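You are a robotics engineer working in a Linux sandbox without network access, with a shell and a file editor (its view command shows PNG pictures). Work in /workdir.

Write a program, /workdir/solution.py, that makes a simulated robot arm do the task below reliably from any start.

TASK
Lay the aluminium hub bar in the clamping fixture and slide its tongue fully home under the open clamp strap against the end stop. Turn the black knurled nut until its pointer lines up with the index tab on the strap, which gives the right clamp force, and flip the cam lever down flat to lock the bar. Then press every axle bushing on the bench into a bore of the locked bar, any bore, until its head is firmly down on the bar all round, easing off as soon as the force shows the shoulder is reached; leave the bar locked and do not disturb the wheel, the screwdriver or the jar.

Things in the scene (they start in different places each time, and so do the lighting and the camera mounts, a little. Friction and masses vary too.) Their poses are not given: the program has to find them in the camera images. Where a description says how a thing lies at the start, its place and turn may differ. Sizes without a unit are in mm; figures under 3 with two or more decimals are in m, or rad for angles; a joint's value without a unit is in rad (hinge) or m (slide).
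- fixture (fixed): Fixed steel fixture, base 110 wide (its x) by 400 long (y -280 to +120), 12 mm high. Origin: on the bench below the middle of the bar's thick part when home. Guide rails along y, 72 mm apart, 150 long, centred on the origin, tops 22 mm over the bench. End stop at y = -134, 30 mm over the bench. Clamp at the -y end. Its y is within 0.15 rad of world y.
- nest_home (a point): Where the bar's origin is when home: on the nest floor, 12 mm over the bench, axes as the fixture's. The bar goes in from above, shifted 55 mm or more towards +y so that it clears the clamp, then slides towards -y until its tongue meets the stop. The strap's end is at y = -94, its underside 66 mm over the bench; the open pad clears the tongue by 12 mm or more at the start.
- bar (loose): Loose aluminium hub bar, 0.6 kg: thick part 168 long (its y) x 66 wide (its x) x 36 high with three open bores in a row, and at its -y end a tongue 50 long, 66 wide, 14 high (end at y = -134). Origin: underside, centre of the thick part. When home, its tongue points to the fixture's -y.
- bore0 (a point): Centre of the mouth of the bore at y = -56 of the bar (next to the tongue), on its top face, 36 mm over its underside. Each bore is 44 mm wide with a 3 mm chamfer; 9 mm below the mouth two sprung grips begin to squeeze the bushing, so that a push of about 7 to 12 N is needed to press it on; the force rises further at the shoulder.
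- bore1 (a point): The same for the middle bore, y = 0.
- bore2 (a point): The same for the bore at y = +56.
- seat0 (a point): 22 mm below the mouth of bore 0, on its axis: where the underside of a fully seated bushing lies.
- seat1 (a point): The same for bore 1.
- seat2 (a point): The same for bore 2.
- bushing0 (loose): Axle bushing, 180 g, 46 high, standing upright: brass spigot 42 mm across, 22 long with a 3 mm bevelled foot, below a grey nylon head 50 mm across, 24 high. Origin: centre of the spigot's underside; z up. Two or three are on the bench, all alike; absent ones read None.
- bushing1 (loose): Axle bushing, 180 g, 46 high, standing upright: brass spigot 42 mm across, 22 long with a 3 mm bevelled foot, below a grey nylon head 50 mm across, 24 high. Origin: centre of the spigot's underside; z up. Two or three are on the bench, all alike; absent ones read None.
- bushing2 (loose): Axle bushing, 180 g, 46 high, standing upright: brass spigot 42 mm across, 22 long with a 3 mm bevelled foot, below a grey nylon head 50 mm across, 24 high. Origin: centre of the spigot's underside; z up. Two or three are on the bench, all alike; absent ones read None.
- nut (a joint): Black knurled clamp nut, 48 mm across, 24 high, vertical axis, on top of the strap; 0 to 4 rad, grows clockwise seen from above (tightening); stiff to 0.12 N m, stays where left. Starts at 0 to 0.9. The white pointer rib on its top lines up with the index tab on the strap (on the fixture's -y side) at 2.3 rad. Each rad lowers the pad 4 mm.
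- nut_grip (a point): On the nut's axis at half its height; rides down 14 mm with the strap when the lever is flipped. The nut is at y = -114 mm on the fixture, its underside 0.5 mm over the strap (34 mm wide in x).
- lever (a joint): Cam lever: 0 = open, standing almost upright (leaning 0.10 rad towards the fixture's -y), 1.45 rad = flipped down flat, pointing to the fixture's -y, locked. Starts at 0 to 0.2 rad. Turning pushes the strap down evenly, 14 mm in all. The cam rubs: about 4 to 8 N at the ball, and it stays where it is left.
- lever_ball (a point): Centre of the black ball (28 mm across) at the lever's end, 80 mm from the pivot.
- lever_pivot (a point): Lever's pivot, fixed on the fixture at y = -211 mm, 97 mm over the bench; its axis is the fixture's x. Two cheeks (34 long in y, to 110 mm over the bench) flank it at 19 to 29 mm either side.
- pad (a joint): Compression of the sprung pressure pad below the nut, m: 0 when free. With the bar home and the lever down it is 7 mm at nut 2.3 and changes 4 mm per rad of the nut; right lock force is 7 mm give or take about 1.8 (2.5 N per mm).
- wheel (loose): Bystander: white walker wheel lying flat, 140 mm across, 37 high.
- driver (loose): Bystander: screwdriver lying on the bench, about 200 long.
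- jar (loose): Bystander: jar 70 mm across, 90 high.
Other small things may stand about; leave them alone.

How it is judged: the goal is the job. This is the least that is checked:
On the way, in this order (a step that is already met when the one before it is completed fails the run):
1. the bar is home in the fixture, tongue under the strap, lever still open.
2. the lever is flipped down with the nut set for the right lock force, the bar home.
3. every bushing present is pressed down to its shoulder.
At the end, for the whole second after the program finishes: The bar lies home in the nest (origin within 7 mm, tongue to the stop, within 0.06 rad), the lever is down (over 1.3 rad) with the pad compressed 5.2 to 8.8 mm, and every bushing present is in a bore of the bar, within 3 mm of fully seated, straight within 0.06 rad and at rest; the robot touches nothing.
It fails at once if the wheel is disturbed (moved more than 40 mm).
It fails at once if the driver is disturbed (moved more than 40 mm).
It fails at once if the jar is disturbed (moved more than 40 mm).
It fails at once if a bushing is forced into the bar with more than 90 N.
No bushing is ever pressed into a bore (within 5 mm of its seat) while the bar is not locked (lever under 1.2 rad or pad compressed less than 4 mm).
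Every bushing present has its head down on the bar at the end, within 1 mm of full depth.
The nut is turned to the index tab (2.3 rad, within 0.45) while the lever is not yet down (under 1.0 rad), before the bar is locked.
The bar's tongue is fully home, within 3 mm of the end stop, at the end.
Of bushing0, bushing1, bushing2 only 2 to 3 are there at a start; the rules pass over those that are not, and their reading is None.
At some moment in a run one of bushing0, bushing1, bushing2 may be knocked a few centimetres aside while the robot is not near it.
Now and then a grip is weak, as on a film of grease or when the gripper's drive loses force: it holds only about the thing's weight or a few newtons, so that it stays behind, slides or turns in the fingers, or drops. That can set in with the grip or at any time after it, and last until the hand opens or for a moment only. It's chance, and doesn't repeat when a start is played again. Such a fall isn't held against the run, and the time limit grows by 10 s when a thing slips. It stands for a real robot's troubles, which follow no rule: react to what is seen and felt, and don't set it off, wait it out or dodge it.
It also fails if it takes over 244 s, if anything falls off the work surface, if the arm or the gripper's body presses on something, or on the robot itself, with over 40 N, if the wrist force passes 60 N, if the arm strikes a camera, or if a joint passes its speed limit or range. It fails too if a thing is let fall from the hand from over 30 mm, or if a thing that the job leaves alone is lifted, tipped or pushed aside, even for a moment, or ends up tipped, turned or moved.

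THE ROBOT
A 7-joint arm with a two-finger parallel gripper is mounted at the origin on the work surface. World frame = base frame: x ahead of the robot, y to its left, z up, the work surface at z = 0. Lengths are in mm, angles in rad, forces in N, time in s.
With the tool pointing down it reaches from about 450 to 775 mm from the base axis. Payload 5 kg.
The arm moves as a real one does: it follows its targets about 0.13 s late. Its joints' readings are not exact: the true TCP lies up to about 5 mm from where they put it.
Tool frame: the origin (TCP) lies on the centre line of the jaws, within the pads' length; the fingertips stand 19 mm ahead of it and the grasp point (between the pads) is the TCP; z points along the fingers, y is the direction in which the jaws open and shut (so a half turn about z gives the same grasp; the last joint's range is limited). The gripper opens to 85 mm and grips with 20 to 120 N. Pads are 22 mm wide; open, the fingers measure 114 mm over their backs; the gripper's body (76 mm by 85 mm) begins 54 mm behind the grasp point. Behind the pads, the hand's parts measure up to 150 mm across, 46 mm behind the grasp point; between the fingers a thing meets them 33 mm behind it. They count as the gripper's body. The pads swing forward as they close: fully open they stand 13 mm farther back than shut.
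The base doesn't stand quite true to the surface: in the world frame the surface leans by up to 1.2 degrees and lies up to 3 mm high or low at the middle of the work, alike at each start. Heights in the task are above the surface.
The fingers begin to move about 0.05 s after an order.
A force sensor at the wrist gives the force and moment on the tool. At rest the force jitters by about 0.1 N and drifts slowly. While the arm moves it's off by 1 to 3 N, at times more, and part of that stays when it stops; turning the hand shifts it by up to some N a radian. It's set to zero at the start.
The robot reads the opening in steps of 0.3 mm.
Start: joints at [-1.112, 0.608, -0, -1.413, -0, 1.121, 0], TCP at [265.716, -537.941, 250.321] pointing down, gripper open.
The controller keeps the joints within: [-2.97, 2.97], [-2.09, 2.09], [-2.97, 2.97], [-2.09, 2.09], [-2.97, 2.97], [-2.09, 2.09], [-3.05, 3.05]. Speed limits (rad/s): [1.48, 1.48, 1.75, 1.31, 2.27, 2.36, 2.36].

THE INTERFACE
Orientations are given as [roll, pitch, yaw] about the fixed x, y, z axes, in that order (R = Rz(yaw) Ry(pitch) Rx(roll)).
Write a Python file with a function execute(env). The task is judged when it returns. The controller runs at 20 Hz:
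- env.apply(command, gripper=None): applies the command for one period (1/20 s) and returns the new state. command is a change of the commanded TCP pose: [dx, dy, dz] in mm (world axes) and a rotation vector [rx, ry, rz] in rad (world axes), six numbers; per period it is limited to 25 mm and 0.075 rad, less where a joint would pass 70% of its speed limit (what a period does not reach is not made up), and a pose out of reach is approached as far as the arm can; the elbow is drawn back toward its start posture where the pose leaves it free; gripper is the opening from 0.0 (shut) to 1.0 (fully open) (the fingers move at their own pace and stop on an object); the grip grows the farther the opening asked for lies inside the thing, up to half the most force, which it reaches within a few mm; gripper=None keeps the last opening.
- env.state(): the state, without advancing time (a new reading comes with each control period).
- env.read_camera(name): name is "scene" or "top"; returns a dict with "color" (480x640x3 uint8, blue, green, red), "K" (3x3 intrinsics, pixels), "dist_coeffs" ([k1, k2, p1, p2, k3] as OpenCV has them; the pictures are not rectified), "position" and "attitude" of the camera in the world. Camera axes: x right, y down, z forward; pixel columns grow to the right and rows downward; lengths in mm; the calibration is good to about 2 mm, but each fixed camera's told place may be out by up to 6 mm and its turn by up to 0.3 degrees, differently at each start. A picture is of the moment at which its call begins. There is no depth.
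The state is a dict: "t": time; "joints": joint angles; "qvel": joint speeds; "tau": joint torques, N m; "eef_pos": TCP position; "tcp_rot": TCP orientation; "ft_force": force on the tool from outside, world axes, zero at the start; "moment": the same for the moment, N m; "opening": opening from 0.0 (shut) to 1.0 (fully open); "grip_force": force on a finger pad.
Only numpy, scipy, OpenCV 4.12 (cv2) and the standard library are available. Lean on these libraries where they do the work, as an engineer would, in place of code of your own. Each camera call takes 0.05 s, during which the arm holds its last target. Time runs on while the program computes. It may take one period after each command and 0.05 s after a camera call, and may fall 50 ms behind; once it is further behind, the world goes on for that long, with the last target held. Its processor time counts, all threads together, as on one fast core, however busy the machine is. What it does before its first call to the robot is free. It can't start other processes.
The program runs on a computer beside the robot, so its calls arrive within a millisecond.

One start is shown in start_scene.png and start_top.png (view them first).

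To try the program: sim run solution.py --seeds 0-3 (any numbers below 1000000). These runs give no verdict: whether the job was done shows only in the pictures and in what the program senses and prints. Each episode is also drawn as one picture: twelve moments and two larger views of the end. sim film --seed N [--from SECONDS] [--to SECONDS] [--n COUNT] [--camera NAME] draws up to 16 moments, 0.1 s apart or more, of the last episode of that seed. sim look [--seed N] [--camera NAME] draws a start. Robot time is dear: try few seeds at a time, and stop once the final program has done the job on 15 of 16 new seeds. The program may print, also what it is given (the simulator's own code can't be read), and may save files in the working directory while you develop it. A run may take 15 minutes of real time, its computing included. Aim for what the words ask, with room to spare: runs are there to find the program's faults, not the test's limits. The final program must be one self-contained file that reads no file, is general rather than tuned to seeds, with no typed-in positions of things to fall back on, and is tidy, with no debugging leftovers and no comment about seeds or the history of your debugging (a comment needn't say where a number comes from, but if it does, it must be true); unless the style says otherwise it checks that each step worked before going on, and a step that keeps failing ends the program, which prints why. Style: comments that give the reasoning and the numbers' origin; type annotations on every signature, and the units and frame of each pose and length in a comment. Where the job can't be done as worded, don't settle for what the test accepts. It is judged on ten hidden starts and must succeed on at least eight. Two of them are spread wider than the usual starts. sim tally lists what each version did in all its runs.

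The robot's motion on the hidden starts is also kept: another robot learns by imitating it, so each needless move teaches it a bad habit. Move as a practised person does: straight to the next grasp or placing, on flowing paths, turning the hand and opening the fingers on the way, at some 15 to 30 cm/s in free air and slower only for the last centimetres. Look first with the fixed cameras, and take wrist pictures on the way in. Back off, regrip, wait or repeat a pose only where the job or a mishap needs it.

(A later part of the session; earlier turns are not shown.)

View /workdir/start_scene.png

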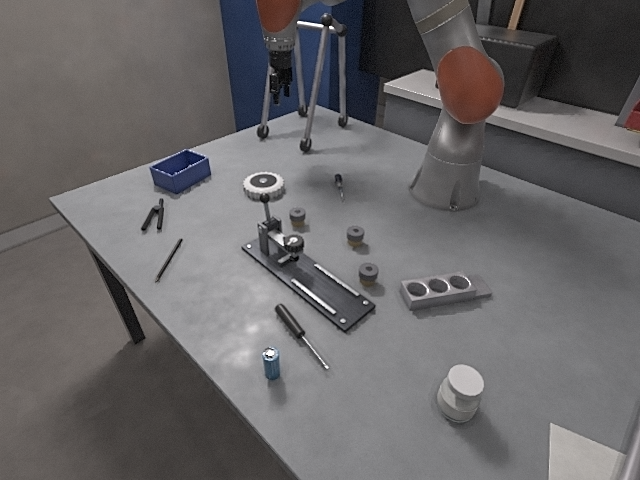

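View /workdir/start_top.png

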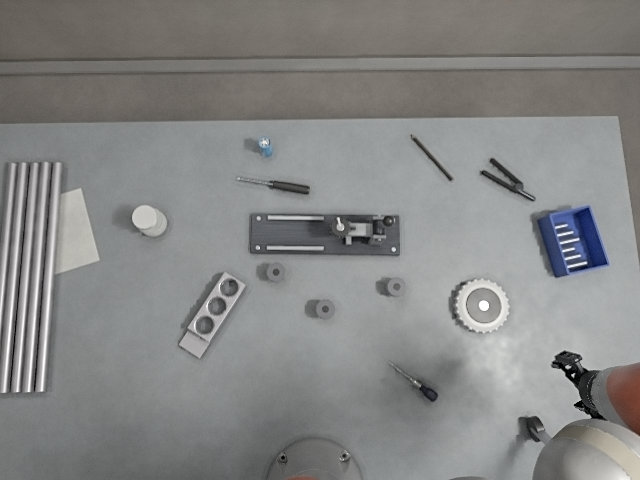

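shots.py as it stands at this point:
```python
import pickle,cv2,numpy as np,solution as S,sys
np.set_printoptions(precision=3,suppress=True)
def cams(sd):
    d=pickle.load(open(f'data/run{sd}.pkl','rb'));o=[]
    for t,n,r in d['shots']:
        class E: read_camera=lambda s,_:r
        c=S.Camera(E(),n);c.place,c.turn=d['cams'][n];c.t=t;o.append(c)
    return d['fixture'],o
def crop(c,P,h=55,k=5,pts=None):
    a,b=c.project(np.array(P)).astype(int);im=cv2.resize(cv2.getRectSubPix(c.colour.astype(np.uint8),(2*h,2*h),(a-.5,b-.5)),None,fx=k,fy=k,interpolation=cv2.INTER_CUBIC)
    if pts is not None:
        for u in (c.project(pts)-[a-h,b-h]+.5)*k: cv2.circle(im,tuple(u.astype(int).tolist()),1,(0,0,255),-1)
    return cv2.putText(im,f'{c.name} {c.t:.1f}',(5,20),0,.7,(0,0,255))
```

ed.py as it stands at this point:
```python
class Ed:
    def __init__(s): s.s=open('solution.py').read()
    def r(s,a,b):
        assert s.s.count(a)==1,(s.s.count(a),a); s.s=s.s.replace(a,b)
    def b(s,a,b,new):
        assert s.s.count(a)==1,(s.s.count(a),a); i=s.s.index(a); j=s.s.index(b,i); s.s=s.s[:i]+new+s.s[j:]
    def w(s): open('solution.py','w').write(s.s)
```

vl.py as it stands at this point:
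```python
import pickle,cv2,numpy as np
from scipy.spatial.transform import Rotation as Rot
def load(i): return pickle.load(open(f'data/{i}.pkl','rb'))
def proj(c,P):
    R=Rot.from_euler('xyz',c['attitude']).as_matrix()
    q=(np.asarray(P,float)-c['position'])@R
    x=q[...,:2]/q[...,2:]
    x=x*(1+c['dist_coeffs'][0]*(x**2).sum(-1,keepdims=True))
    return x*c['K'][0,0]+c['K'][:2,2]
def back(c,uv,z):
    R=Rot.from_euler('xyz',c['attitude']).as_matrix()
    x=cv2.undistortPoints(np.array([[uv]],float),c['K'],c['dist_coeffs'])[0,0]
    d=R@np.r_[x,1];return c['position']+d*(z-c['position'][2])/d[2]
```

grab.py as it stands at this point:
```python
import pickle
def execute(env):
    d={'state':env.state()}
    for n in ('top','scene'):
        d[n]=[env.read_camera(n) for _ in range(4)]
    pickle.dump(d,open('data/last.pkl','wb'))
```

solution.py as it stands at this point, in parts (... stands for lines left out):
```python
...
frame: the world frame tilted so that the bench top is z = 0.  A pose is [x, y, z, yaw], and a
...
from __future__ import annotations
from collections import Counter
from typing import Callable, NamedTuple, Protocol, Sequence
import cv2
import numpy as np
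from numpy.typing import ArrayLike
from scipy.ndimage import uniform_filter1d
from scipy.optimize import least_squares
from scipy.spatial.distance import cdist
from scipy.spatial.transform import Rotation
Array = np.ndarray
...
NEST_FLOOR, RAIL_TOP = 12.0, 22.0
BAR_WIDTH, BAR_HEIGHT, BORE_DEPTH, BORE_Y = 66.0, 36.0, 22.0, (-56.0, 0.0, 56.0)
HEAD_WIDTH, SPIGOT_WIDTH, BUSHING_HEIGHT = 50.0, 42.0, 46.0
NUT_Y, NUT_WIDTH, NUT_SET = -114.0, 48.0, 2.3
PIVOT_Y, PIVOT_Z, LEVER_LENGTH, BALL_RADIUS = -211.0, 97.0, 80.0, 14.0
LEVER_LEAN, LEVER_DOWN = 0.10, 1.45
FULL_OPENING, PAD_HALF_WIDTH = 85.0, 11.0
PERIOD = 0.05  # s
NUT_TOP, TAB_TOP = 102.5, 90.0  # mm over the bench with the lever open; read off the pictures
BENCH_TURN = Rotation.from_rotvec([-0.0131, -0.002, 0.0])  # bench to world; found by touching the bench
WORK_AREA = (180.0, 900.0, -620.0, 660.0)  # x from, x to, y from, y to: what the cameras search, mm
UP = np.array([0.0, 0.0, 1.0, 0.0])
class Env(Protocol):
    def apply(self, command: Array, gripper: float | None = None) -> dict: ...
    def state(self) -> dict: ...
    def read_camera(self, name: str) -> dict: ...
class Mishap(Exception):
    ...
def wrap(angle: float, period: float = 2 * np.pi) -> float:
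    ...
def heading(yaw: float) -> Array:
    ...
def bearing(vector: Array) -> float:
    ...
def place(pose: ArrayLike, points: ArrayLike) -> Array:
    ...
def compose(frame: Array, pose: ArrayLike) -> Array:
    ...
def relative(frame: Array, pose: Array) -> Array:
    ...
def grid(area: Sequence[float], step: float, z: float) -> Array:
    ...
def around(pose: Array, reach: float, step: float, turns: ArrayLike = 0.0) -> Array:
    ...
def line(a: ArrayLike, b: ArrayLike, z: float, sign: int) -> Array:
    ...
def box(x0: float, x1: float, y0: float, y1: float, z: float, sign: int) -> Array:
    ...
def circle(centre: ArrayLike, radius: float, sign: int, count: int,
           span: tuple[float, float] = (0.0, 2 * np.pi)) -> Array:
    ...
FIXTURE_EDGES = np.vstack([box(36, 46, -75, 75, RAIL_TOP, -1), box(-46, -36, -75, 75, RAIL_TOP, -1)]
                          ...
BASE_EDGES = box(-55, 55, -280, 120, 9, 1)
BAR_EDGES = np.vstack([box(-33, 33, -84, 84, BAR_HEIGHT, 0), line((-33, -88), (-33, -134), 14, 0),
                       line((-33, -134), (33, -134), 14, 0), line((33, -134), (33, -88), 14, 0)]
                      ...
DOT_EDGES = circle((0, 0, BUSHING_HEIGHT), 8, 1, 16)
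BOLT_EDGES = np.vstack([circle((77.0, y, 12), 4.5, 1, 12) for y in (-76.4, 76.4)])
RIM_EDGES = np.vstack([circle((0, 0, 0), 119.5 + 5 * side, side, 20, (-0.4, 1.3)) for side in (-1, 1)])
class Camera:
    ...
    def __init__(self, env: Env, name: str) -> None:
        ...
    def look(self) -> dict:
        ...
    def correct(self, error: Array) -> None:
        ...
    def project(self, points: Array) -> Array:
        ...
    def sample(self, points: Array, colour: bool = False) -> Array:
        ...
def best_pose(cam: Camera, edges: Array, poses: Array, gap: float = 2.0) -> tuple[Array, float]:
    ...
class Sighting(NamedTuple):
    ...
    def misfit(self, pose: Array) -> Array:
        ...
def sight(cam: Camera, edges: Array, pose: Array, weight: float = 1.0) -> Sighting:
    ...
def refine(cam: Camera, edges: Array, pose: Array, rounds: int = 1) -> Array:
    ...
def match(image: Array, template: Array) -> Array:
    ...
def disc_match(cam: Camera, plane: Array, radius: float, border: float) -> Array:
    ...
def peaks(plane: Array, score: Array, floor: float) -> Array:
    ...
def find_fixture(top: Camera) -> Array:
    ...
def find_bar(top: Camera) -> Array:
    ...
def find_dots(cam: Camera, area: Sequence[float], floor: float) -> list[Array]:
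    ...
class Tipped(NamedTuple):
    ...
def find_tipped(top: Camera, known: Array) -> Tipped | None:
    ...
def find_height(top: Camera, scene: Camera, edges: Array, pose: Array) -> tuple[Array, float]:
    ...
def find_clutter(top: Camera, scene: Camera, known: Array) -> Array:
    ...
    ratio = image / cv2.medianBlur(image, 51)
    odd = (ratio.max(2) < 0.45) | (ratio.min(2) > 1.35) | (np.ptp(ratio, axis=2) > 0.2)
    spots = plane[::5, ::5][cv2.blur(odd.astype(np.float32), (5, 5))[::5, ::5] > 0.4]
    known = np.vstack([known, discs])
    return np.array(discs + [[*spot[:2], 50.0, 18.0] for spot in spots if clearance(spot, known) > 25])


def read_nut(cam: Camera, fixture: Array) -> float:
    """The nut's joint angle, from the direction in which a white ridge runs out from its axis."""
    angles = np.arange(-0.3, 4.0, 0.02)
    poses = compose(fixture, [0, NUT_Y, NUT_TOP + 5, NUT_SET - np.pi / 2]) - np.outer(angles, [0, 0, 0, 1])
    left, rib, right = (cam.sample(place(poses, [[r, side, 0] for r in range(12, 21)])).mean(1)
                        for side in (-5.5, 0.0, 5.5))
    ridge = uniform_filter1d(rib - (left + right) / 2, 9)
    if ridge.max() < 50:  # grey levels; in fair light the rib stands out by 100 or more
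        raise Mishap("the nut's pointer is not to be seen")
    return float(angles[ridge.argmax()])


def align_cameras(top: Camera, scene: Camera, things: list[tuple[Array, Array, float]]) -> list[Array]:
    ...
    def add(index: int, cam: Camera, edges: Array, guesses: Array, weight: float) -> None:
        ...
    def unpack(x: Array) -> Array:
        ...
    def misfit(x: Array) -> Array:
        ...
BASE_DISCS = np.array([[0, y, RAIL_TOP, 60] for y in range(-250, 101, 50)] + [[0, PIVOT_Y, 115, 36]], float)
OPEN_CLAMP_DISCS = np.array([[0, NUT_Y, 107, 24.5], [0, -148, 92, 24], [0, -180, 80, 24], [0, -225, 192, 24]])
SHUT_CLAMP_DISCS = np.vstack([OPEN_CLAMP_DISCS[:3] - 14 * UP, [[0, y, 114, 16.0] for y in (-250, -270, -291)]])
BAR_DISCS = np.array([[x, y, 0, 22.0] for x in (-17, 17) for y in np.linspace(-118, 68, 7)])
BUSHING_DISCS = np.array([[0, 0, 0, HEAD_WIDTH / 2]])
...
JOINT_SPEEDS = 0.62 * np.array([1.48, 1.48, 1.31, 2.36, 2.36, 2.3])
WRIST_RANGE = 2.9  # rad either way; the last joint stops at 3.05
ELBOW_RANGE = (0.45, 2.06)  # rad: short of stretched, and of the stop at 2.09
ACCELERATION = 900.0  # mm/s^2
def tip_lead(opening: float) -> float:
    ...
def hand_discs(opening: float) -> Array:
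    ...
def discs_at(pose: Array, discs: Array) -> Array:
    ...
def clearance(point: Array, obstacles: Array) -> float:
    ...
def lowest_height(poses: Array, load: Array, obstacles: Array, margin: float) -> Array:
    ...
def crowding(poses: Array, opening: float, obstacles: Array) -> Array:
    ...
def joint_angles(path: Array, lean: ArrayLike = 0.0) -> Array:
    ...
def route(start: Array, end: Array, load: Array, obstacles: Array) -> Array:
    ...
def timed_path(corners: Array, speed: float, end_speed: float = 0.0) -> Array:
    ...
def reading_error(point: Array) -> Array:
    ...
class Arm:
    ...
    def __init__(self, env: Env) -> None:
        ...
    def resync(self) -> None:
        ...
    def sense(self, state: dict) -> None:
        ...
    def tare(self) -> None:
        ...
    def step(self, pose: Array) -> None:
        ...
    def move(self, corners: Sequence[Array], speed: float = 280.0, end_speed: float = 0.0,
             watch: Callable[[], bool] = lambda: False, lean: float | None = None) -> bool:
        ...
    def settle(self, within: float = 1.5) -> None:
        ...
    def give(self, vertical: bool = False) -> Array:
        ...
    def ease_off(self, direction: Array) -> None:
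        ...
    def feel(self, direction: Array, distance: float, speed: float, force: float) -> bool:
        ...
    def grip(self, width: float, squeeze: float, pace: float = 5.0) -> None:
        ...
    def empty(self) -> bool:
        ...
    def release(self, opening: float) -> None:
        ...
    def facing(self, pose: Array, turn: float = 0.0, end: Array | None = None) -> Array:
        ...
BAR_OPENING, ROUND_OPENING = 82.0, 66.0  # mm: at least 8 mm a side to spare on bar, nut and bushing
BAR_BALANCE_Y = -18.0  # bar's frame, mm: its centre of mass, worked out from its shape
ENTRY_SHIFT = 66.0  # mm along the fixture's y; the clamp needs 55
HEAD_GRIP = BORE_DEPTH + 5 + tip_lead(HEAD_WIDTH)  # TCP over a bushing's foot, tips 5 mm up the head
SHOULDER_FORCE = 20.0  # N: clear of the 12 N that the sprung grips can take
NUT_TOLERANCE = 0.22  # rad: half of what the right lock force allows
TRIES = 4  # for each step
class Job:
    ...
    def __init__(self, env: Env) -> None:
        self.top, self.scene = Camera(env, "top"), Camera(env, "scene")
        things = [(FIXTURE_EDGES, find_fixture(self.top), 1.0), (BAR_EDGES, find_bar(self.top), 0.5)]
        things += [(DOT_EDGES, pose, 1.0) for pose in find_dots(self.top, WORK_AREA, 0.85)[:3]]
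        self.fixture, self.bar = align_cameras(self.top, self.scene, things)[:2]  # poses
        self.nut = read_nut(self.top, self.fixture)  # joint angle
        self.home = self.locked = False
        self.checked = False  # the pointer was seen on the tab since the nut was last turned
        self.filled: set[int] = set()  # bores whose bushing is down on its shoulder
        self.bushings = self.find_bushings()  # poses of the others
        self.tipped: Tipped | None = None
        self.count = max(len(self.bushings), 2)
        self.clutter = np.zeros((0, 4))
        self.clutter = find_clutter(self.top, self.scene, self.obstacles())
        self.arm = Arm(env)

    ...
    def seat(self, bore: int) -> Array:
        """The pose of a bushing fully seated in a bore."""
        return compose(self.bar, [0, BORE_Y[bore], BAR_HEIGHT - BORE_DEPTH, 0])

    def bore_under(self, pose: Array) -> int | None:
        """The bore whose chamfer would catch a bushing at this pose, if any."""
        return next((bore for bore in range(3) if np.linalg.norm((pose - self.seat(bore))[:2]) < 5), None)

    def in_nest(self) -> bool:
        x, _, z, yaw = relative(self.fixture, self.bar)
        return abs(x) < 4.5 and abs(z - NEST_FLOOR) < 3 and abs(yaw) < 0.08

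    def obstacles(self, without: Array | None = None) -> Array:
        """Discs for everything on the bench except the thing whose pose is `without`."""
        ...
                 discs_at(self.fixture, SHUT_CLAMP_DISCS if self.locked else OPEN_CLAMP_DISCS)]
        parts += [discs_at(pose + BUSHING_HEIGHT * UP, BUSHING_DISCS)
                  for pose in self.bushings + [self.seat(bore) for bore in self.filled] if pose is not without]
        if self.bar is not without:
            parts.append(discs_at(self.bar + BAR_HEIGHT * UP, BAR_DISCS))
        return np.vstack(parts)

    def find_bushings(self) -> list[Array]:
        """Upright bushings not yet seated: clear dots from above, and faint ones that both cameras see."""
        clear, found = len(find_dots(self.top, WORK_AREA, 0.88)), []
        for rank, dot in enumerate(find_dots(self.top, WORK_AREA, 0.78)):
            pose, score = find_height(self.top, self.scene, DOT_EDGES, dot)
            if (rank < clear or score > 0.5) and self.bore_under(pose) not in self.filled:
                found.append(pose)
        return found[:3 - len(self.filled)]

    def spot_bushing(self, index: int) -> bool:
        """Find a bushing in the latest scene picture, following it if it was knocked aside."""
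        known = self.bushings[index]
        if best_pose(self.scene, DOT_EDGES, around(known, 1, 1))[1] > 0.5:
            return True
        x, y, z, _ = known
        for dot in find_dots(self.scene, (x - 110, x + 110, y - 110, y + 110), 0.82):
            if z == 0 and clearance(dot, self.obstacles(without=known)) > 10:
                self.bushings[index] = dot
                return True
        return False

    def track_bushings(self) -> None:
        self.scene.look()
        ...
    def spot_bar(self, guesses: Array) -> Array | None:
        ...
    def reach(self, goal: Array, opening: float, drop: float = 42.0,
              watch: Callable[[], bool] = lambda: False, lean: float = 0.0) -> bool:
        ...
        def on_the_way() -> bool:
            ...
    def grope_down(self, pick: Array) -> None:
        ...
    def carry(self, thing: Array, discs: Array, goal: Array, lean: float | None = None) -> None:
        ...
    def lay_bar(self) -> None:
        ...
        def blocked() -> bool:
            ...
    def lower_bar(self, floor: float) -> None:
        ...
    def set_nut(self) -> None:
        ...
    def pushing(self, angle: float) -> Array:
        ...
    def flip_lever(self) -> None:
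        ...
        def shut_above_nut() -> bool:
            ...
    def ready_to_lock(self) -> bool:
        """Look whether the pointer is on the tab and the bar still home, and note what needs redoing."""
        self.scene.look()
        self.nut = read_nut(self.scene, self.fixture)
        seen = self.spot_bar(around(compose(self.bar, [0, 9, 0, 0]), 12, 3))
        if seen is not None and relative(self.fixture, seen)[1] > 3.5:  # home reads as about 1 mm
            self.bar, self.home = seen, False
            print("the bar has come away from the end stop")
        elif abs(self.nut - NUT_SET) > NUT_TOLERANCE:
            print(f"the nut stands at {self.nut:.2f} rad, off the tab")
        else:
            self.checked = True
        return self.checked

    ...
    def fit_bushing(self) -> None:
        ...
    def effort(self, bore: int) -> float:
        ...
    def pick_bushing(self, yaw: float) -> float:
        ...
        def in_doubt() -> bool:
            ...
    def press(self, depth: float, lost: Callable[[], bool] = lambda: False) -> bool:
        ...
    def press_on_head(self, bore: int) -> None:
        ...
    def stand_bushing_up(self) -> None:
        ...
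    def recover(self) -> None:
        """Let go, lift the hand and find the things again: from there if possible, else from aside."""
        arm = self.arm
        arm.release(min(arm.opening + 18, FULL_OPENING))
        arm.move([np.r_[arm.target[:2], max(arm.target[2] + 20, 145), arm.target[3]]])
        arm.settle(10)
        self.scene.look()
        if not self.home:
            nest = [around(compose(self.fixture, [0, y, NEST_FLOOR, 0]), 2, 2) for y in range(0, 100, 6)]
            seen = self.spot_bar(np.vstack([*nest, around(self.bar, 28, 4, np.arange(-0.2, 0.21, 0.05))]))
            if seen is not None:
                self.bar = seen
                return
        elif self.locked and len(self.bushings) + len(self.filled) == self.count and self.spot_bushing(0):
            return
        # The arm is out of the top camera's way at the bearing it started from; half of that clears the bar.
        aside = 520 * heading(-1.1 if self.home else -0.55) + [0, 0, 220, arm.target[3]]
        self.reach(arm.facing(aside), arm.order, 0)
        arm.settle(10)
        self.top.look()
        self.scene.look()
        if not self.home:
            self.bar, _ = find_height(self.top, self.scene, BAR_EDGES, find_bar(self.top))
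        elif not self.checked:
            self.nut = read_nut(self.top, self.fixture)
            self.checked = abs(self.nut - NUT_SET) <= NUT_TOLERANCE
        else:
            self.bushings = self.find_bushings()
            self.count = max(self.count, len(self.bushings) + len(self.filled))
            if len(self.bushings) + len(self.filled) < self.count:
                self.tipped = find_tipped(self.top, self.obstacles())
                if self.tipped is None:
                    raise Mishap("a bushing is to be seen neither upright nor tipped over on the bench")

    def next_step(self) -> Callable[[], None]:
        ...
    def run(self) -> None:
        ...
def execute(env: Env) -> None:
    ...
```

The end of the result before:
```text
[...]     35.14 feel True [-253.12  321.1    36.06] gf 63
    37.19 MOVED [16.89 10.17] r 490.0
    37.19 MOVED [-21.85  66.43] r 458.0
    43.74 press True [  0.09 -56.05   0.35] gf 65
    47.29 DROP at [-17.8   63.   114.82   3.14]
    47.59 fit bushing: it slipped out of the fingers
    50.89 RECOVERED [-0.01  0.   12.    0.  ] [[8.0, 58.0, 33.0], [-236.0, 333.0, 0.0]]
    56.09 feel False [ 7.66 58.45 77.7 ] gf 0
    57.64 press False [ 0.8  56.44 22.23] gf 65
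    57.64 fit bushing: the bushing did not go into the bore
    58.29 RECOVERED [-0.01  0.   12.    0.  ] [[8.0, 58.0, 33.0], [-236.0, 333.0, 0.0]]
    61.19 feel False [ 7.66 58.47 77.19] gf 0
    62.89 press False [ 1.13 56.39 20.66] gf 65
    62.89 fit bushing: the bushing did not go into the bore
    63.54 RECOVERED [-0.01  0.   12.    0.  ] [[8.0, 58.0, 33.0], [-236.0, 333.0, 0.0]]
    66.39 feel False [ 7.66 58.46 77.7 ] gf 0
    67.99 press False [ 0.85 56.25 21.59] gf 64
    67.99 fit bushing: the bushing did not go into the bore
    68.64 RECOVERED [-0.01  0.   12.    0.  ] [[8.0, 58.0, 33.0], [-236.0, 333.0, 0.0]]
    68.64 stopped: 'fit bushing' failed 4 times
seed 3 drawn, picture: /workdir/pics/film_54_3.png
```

```bash
cd /workdir; python3 - <<'E'
from shots import *
T=[]
f,C=cams(9)
T+=[crop(c,S.place(f,[-100,70,30]),70,4) for c in C if 50<c.t<50.2 or c.t>67.5]
f,C=cams(3)
T+=[crop(c,S.place(f,[0,30,50]),40,7) for c in C if 50.8<c.t<50.95][:2]
cv2.imwrite('pics/z1.png',np.vstack([np.hstack(T[0:6:2]),np.hstack(T[1:6:2])]))
E
```

View /workdir/pics/z1.png

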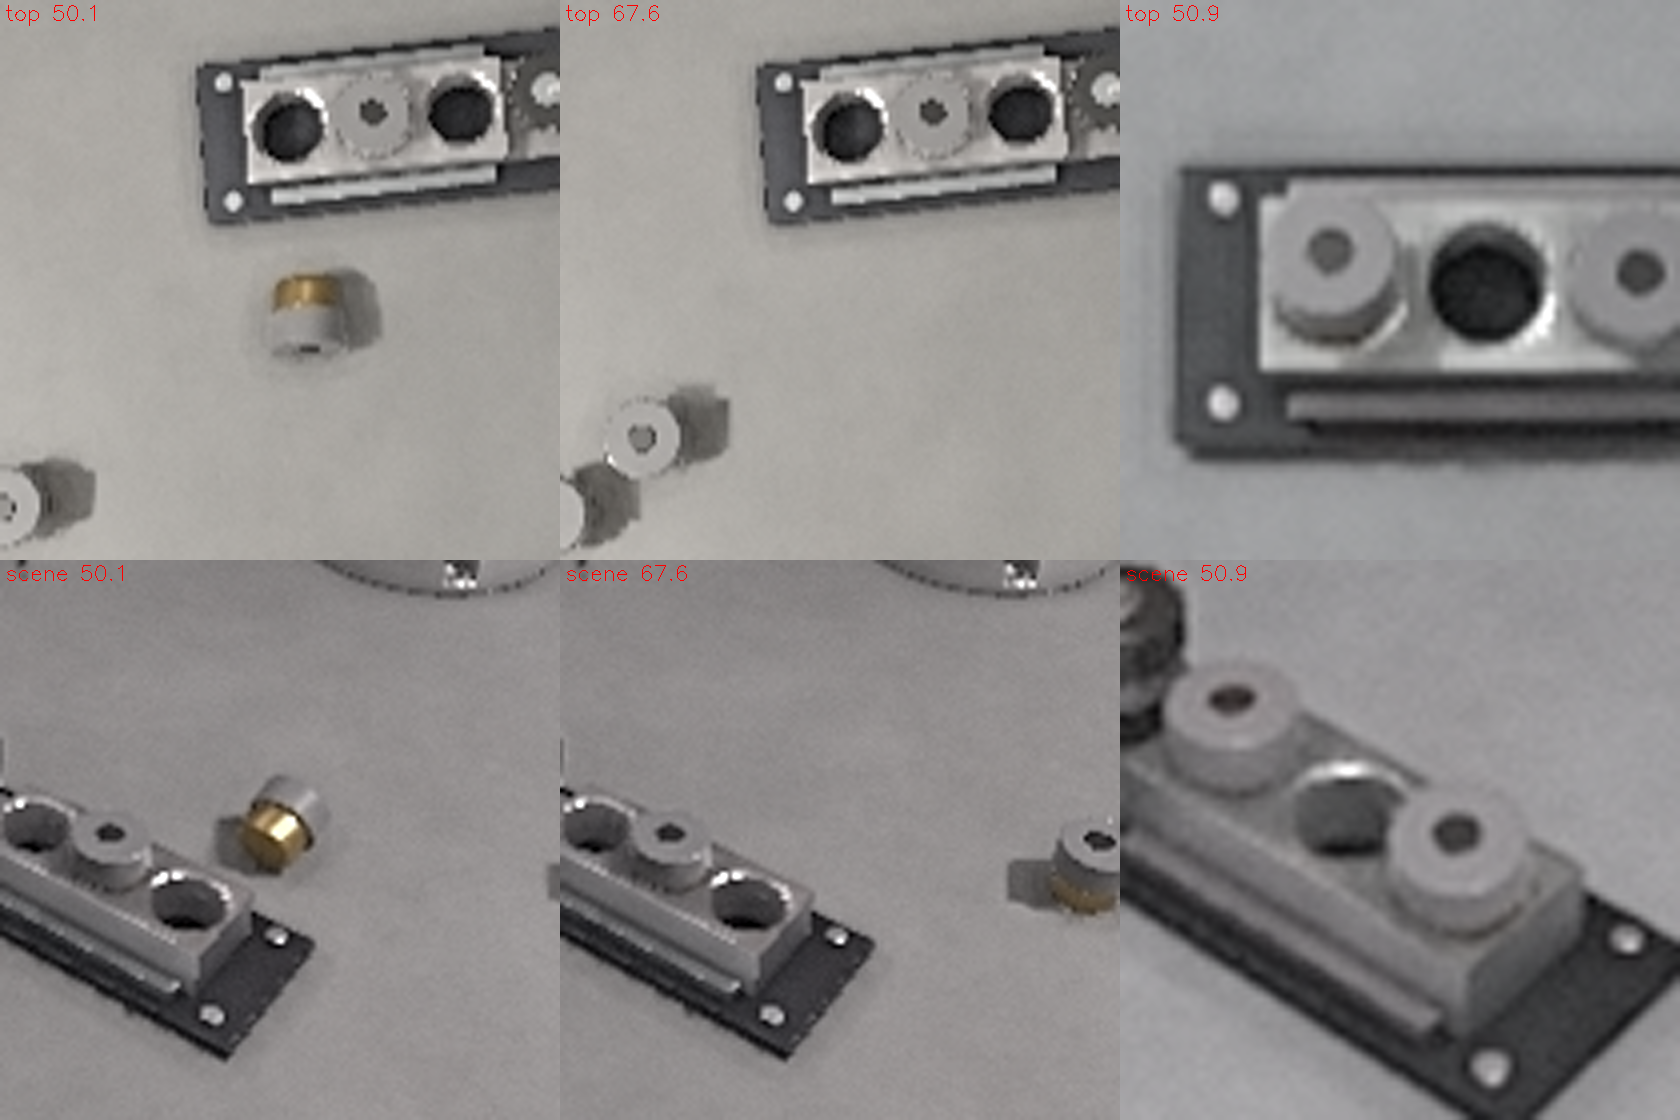

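```bash
cd /workdir; python3 - <<'E'
from ed import Ed
e=Ed()
e.b("    def find_bushings(","    def spot_bushing",'''    def find_bushings(self) -> list[Array]:
        """Upright bushings not yet seated: dots that are clear in one camera, or faint in both.

        Either camera alone can lose a dot, to glare or behind the clamp.
        """
        clear, found = len(find_dots(self.top, WORK_AREA, 0.88)), []
        for rank, dot in enumerate(find_dots(self.top, WORK_AREA, 0.78)):
            pose, score = find_height(self.top, self.scene, DOT_EDGES, dot)
            if (rank < clear or score > 0.5) and self.bore_under(pose) not in self.filled:
                found.append(pose)
        for dot in find_dots(self.scene, WORK_AREA, 0.85):
            poses = np.array([dot, *found, *map(self.seat, self.filled)]) + BUSHING_HEIGHT * UP
            pixels = self.scene.project(poses[:, :3])
            if (np.linalg.norm(pixels[1:] - pixels[0], axis=1) > 6).all():
                found.append(dot)
        return found[:3 - len(self.filled)]

''')
e.b('        """The bore whose chamfer',"    def in_nest",'''        """The bore that a bushing at this pose has sunk into, if any; its head may be cocked aside."""
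        sunk = pose[2] < self.bar[2] + BAR_HEIGHT - 3
        return next((bore for bore in range(3) if sunk and np.hypot(*(pose - self.seat(bore))[:2]) < 13), None)

''')
e.r("def read_nut(cam: Camera,","def read_nut(cams: Sequence[Camera],")
e.r('''    left, rib, right = (cam.sample(place(poses, [[r, side, 0] for r in range(12, 21)])).mean(1)
                        for side in (-5.5, 0.0, 5.5))''','''    strips = [place(poses, [[r, side, 0] for r in range(12, 21)]) for side in (-5.5, 0.0, 5.5)]
    left, rib, right = (sum(cam.sample(strip).mean(1) for cam in cams) for strip in strips)''')
e.s=e.s.replace("read_nut(self.top,","read_nut([self.top, self.scene],").replace("read_nut(self.scene,","read_nut([self.scene],")
e.w()
E
cat > grab.py <<'E'
import pickle
def execute(env):
    d={'state':env.state()}
    for n in ('top','scene'): d[n]=[env.read_camera(n)]
    pickle.dump(d,open('data/last.pkl','wb'))
E
for s in $(seq 20 67); do sim run grab.py --seeds $s >/dev/null; mv data/last.pkl data/$s.pkl; done
cat > t4.py <<'E'
from solution import *
import vl,solution as S
np.set_printoptions(precision=2,suppress=True,linewidth=200)
class E:
    def __init__(s,i): s.d=vl.load(i)
    def read_camera(s,n): return s.d[n][0]
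    def state(s): return s.d['state']
T=[]
for i in [15]+list(range(20,68)):
    e=E(i);im=e.d['top'][0]['color'].copy()
    try:
        j=Job(e);sc=lambda ed,p:[best_pose(c,ed,p[None])[1] for c in (j.top,j.scene)]
        def rn(c):
            try: return read_nut([c],j.fixture)
            except Mishap: return -9
        print(i,j.fixture[[0,1,3]],'r %.0f'%np.hypot(*compose(j.bar,[0,-18,0,0])[:2]),np.array(sc(FIXTURE_EDGES,j.fixture)+sc(BAR_EDGES,j.bar)+[sc(BOLT_EDGES,np.zeros(4))[0]]),np.array([rn(j.top),rn(j.scene)]),np.array([sc(DOT_EDGES,b)+[b[2]] for b in j.bushings]).ravel())
        for u in j.top.project(np.vstack([place(j.bar,BAR_EDGES[:,:3]),place(j.fixture,BASE_EDGES[:,:3])])): im[int(u[1]+.5),int(u[0]+.5)]=(0,0,255)
        for b in j.bushings: cv2.circle(im,j.top.project(b[:3]+[0,0,46]).round().astype(int).tolist(),12,(0,255,0))
        for d in j.clutter: cv2.circle(im,j.top.project(d[:3]).round().astype(int).tolist(),int(d[3]/2.6),(255,0,0))
    except Mishap as m: print(i,'FAIL',m)
    T.append(cv2.putText(im[150:375,130:540].copy(),str(i),(3,15),0,.5,(0,255,255)))
T=T[1:]
for k in (0,1): cv2.imwrite(f'pics/z{k+1}.png',np.vstack([np.hstack(T[24*k+i:24*k+i+4]) for i in range(0,24,4)]))
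E
OPENBLAS_NUM_THREADS=1 python3 t4.py
```

View /workdir/pics/z1.png

View /workdir/pics/z2.png

```text
15 [655.13 -22.37  -0.14] r 526 [0.77 0.75 0.8  0.62 0.85] [0.14 0.08] [0.71 0.79 0.   0.68 0.76 0.  ]
20 [618.45   1.95   0.01] r 488 [0.77 0.81 0.82 0.7  0.85] [0.58 0.56] [0.73 0.44 0.   0.72 0.63 0.   0.68 0.44 0.  ]
21 [662.42 -35.3   -0.12] r 666 [0.77 0.62 0.8  0.52 0.86] [0.34 0.38] [0.78 0.7  0.   0.75 0.77 0.   0.74 0.72 0.  ]
22 [640.34  82.92   0.04] r 640 [0.85 0.61 0.87 0.73 0.86] [0.66 0.62] [0.79 0.73 0.   0.75 0.74 0.  ]
23 [661.47  61.11  -0.12] r 652 [0.87 0.76 0.84 0.64 0.88] [0.2  0.16] [0.79 0.78 0.   0.79 0.78 0.  ]
24 [628.25  14.8    0.  ] r 518 [0.82 0.7  0.88 0.76 0.84] [0.64 0.62] [0.82 0.79 0.   0.82 0.83 0.   0.79 0.78 0.  ]
25 [613.79 -52.38  -0.04] r 618 [0.79 0.63 0.85 0.8  0.85] [ 0.04 -0.02] [0.78 0.75 0.   0.78 0.76 0.   0.78 0.71 0.  ]
26 [480.91 -29.53   0.06] r 646 [0.85 0.75 0.81 0.83 0.84] [0.78 0.72] [0.79 0.71 0.   0.76 0.71 0.  ]
27 [650.   160.29  -0.05] r 514 [0.88 0.78 0.87 0.67 0.89] [0.16 0.16] [0.82 0.8  0.   0.81 0.82 0.   0.8  0.82 0.  ]
28 [676.24 197.46  -0.14] r 547 [0.88 0.78 0.84 0.72 0.88] [0.42 0.36] [0.81 0.75 0.   0.8  0.79 0.   0.79 0.76 0.  ]
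29 [663.65 -16.31  -0.07] r 638 [0.78 0.75 0.84 0.73 0.87] [0.84 0.84] [0.8  0.79 0.   0.8  0.82 0.  ]
30 [686.41  27.56   0.03] r 534 [0.85 0.81 0.84 0.67 0.84] [0.2  0.18] [0.79 0.77 0.   0.8  0.79 0.   0.8  0.75 0.  ]
31 [659.25 120.77  -0.01] r 578 [0.84 0.81 0.8  0.84 0.89] [0.56 0.5 ] [0.78 0.58 0.   0.8  0.66 0.   0.77 0.65 0.  ]
32 [663.61 136.74  -0.05] r 671 [0.86 0.71 0.86 0.76 0.85] [0.48 0.42] [0.79 0.78 0.   0.71 0.8  0.  ]
33 [675.28 107.31  -0.08] r 491 [0.86 0.73 0.88 0.85 0.81] [0.6  0.58] [0.77 0.75 0.   0.78 0.75 0.   0.8  0.74 0.  ]
34 [663.14  27.23   0.05] r 591 [0.82 0.58 0.82 0.76 0.83] [0.3 0.3] [0.71 0.69 0.   0.71 0.7  0.  ]
35 [557.88 -27.38   0.13] r 525 [0.84 0.75 0.83 0.88 0.83] [0.6  0.52] [0.77 0.61 0.   0.69 0.65 0.  ]
36 FAIL the fixture is not to be seen
37 [597.36  14.52   0.06] r 593 [0.74 0.63 0.84 0.78 0.87] [0.28 0.24] [0.8  0.73 0.   0.77 0.76 0.  ]
38 [647.87 -10.87   0.04] r 604 [0.77 0.67 0.83 0.8  0.86] [0.44 0.4 ] [0.74 0.73 0.   0.76 0.73 0.   0.74 0.73 0.  ]
39 [505.12 -24.97  -0.06] r 573 [0.88 0.63 0.81 0.6  0.86] [0.46 0.42] [0.8  0.71 0.   0.74 0.69 0.  ]
40 [625.66 101.87  -0.13] r 564 [0.85 0.52 0.88 0.72 0.85] [0.18 0.18] [0.76 0.79 0.   0.75 0.74 0.  ]
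41 [646.69 -18.63   0.1 ] r 606 [0.79 0.54 0.84 0.72 0.86] [0.3 0.3] [0.75 0.71 0.   0.72 0.73 0.   0.76 0.7  0.  ]
42 [656.57 -32.83   0.06] r 644 [0.81 0.7  0.85 0.64 0.86] [0.16 0.16] [0.74 0.74 0.   0.75 0.74 0.   0.74 0.76 0.  ]
43 [616.37 -30.72   0.1 ] r 582 [0.79 0.52 0.85 0.83 0.75] [0.06 0.08] [0.82 0.79 0.   0.82 0.79 0.   0.8  0.76 0.  ]
44 [639.31  23.12   0.14] r 644 [0.85 0.65 0.88 0.63 0.86] [0.14 0.18] [0.81 0.82 0.   0.81 0.81 0.   0.83 0.79 0.  ]
45 [665.41  88.67   0.09] r 489 [0.86 0.78 0.82 0.84 0.8 ] [0.34 0.32] [0.82 0.8  0.   0.79 0.75 0.  ]
46 [659.21 -16.46   0.03] r 652 [0.75 0.49 0.76 0.86 0.86] [0.62 0.6 ] [0.83 0.79 0.   0.79 0.72 0.   0.77 0.74 0.  ]
47 [673.19  76.04  -0.12] r 505 [0.88 0.74 0.86 0.56 0.88] [0.74 0.7 ] [0.8  0.8  0.   0.82 0.8  0.  ]
48 [673.84  47.58   0.06] r 672 [0.81 0.76 0.84 0.69 0.86] [0.8 0.7] [0.78 0.69 0.   0.82 0.74 0.   0.79 0.83 0.  ]
49 [673.89  48.65   0.04] r 532 [0.81 0.66 0.85 0.64 0.86] [0.46 0.4 ] [0.8  0.78 0.   0.79 0.77 0.  ]
50 [644.03  86.22   0.14] r 557 [0.88 0.77 0.83 0.73 0.86] [ 0.   -0.02] [0.8  0.77 0.   0.77 0.67 0.   0.76 0.53 0.  ]
51 [624.03 -65.62  -0.08] r 631 [0.81 0.52 0.87 0.82 0.85] [-0.02 -0.04] [0.82 0.82 0.   0.81 0.77 0.  ]
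52 [639.91 181.28  -0.15] r 625 [0.87 0.77 0.78 0.73 0.86] [0.58 0.56] [0.79 0.78 0.   0.79 0.73 0.  ]
53 [600.24 -31.91   0.13] r 680 [0.85 0.64 0.83 0.85 0.86] [-0.02 -0.02] [0.8  0.8  0.   0.8  0.77 0.  ]
54 [586.47   4.65   0.02] r 577 [0.83 0.76 0.75 0.83 0.81] [0.1  0.08] [0.71 0.74 0.   0.7  0.67 0.  ]
55 [696.19 166.15  -0.08] r 552 [0.85 0.68 0.83 0.83 0.86] [0.54 0.5 ] [0.82 0.77 0.   0.81 0.75 0.  ]
56 [635.83  49.25   0.06] r 573 [0.76 0.75 0.84 0.89 0.86] [0.5  0.46] [0.81 0.81 0.   0.81 0.79 0.   0.8  0.81 0.  ]
57 [691.54 111.98  -0.05] r 633 [0.86 0.62 0.84 0.86 0.84] [0.52 0.5 ] [0.82 0.83 0.   0.82 0.82 0.   0.75 0.8  0.  ]
58 [706.61  51.86  -0.09] r 555 [0.85 0.78 0.79 0.89 0.51] [0.04 0.04] [0.74 0.72 0.   0.74 0.73 0.   0.65 0.64 0.  ]
59 [700.73  67.69  -0.04] r 628 [0.79 0.65 0.85 0.65 0.87] [0.14 0.08] [0.81 0.77 0.   0.82 0.79 0.   0.81 0.78 0.  ]
60 [477.17 -79.07   0.15] r 622 [0.84 0.63 0.79 0.75 0.81] [0.58 0.6 ] [0.8  0.78 0.   0.8  0.77 0.  ]
61 [648.1   51.16   0.06] r 621 [0.88 0.72 0.85 0.73 0.89] [0.16 0.18] [0.8  0.78 0.   0.8  0.75 0.  ]
62 [565.01 106.7   -0.07] r 589 [0.88 0.82 0.82 0.83 0.86] [0.82 0.72] [0.82 0.78 0.   0.76 0.67 0.  ]
63 [663.4  20.2   0. ] r 620 [0.76 0.5  0.86 0.58 0.85] [0.38 0.4 ] [0.79 0.79 0.   0.79 0.78 0.   0.78 0.8  0.  ]
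64 [652.28  45.21  -0.05] r 626 [0.85 0.58 0.81 0.78 0.86] [0.38 0.32] [0.82 0.81 0.   0.77 0.8  0.  ]
65 [583.87 117.67  -0.08] r 544 [0.87 0.6  0.83 0.68 0.85] [ 0.02 -0.02] [0.83 0.79 0.   0.83 0.79 0.  ]
66 [702.41 148.88   0.04] r 515 [0.87 0.81 0.85 0.87 0.89] [0.42 0.4 ] [0.83 0.79 0.   0.82 0.77 0.   0.82 0.77 0.  ]
67 [664.83 -75.75  -0.06] r 558 [0.79 0.74 0.88 0.79 0.87] [0.32 0.26] [0.82 0.79 0.   0.78 0.78 0.   0.79 0.82 0.  ]
```

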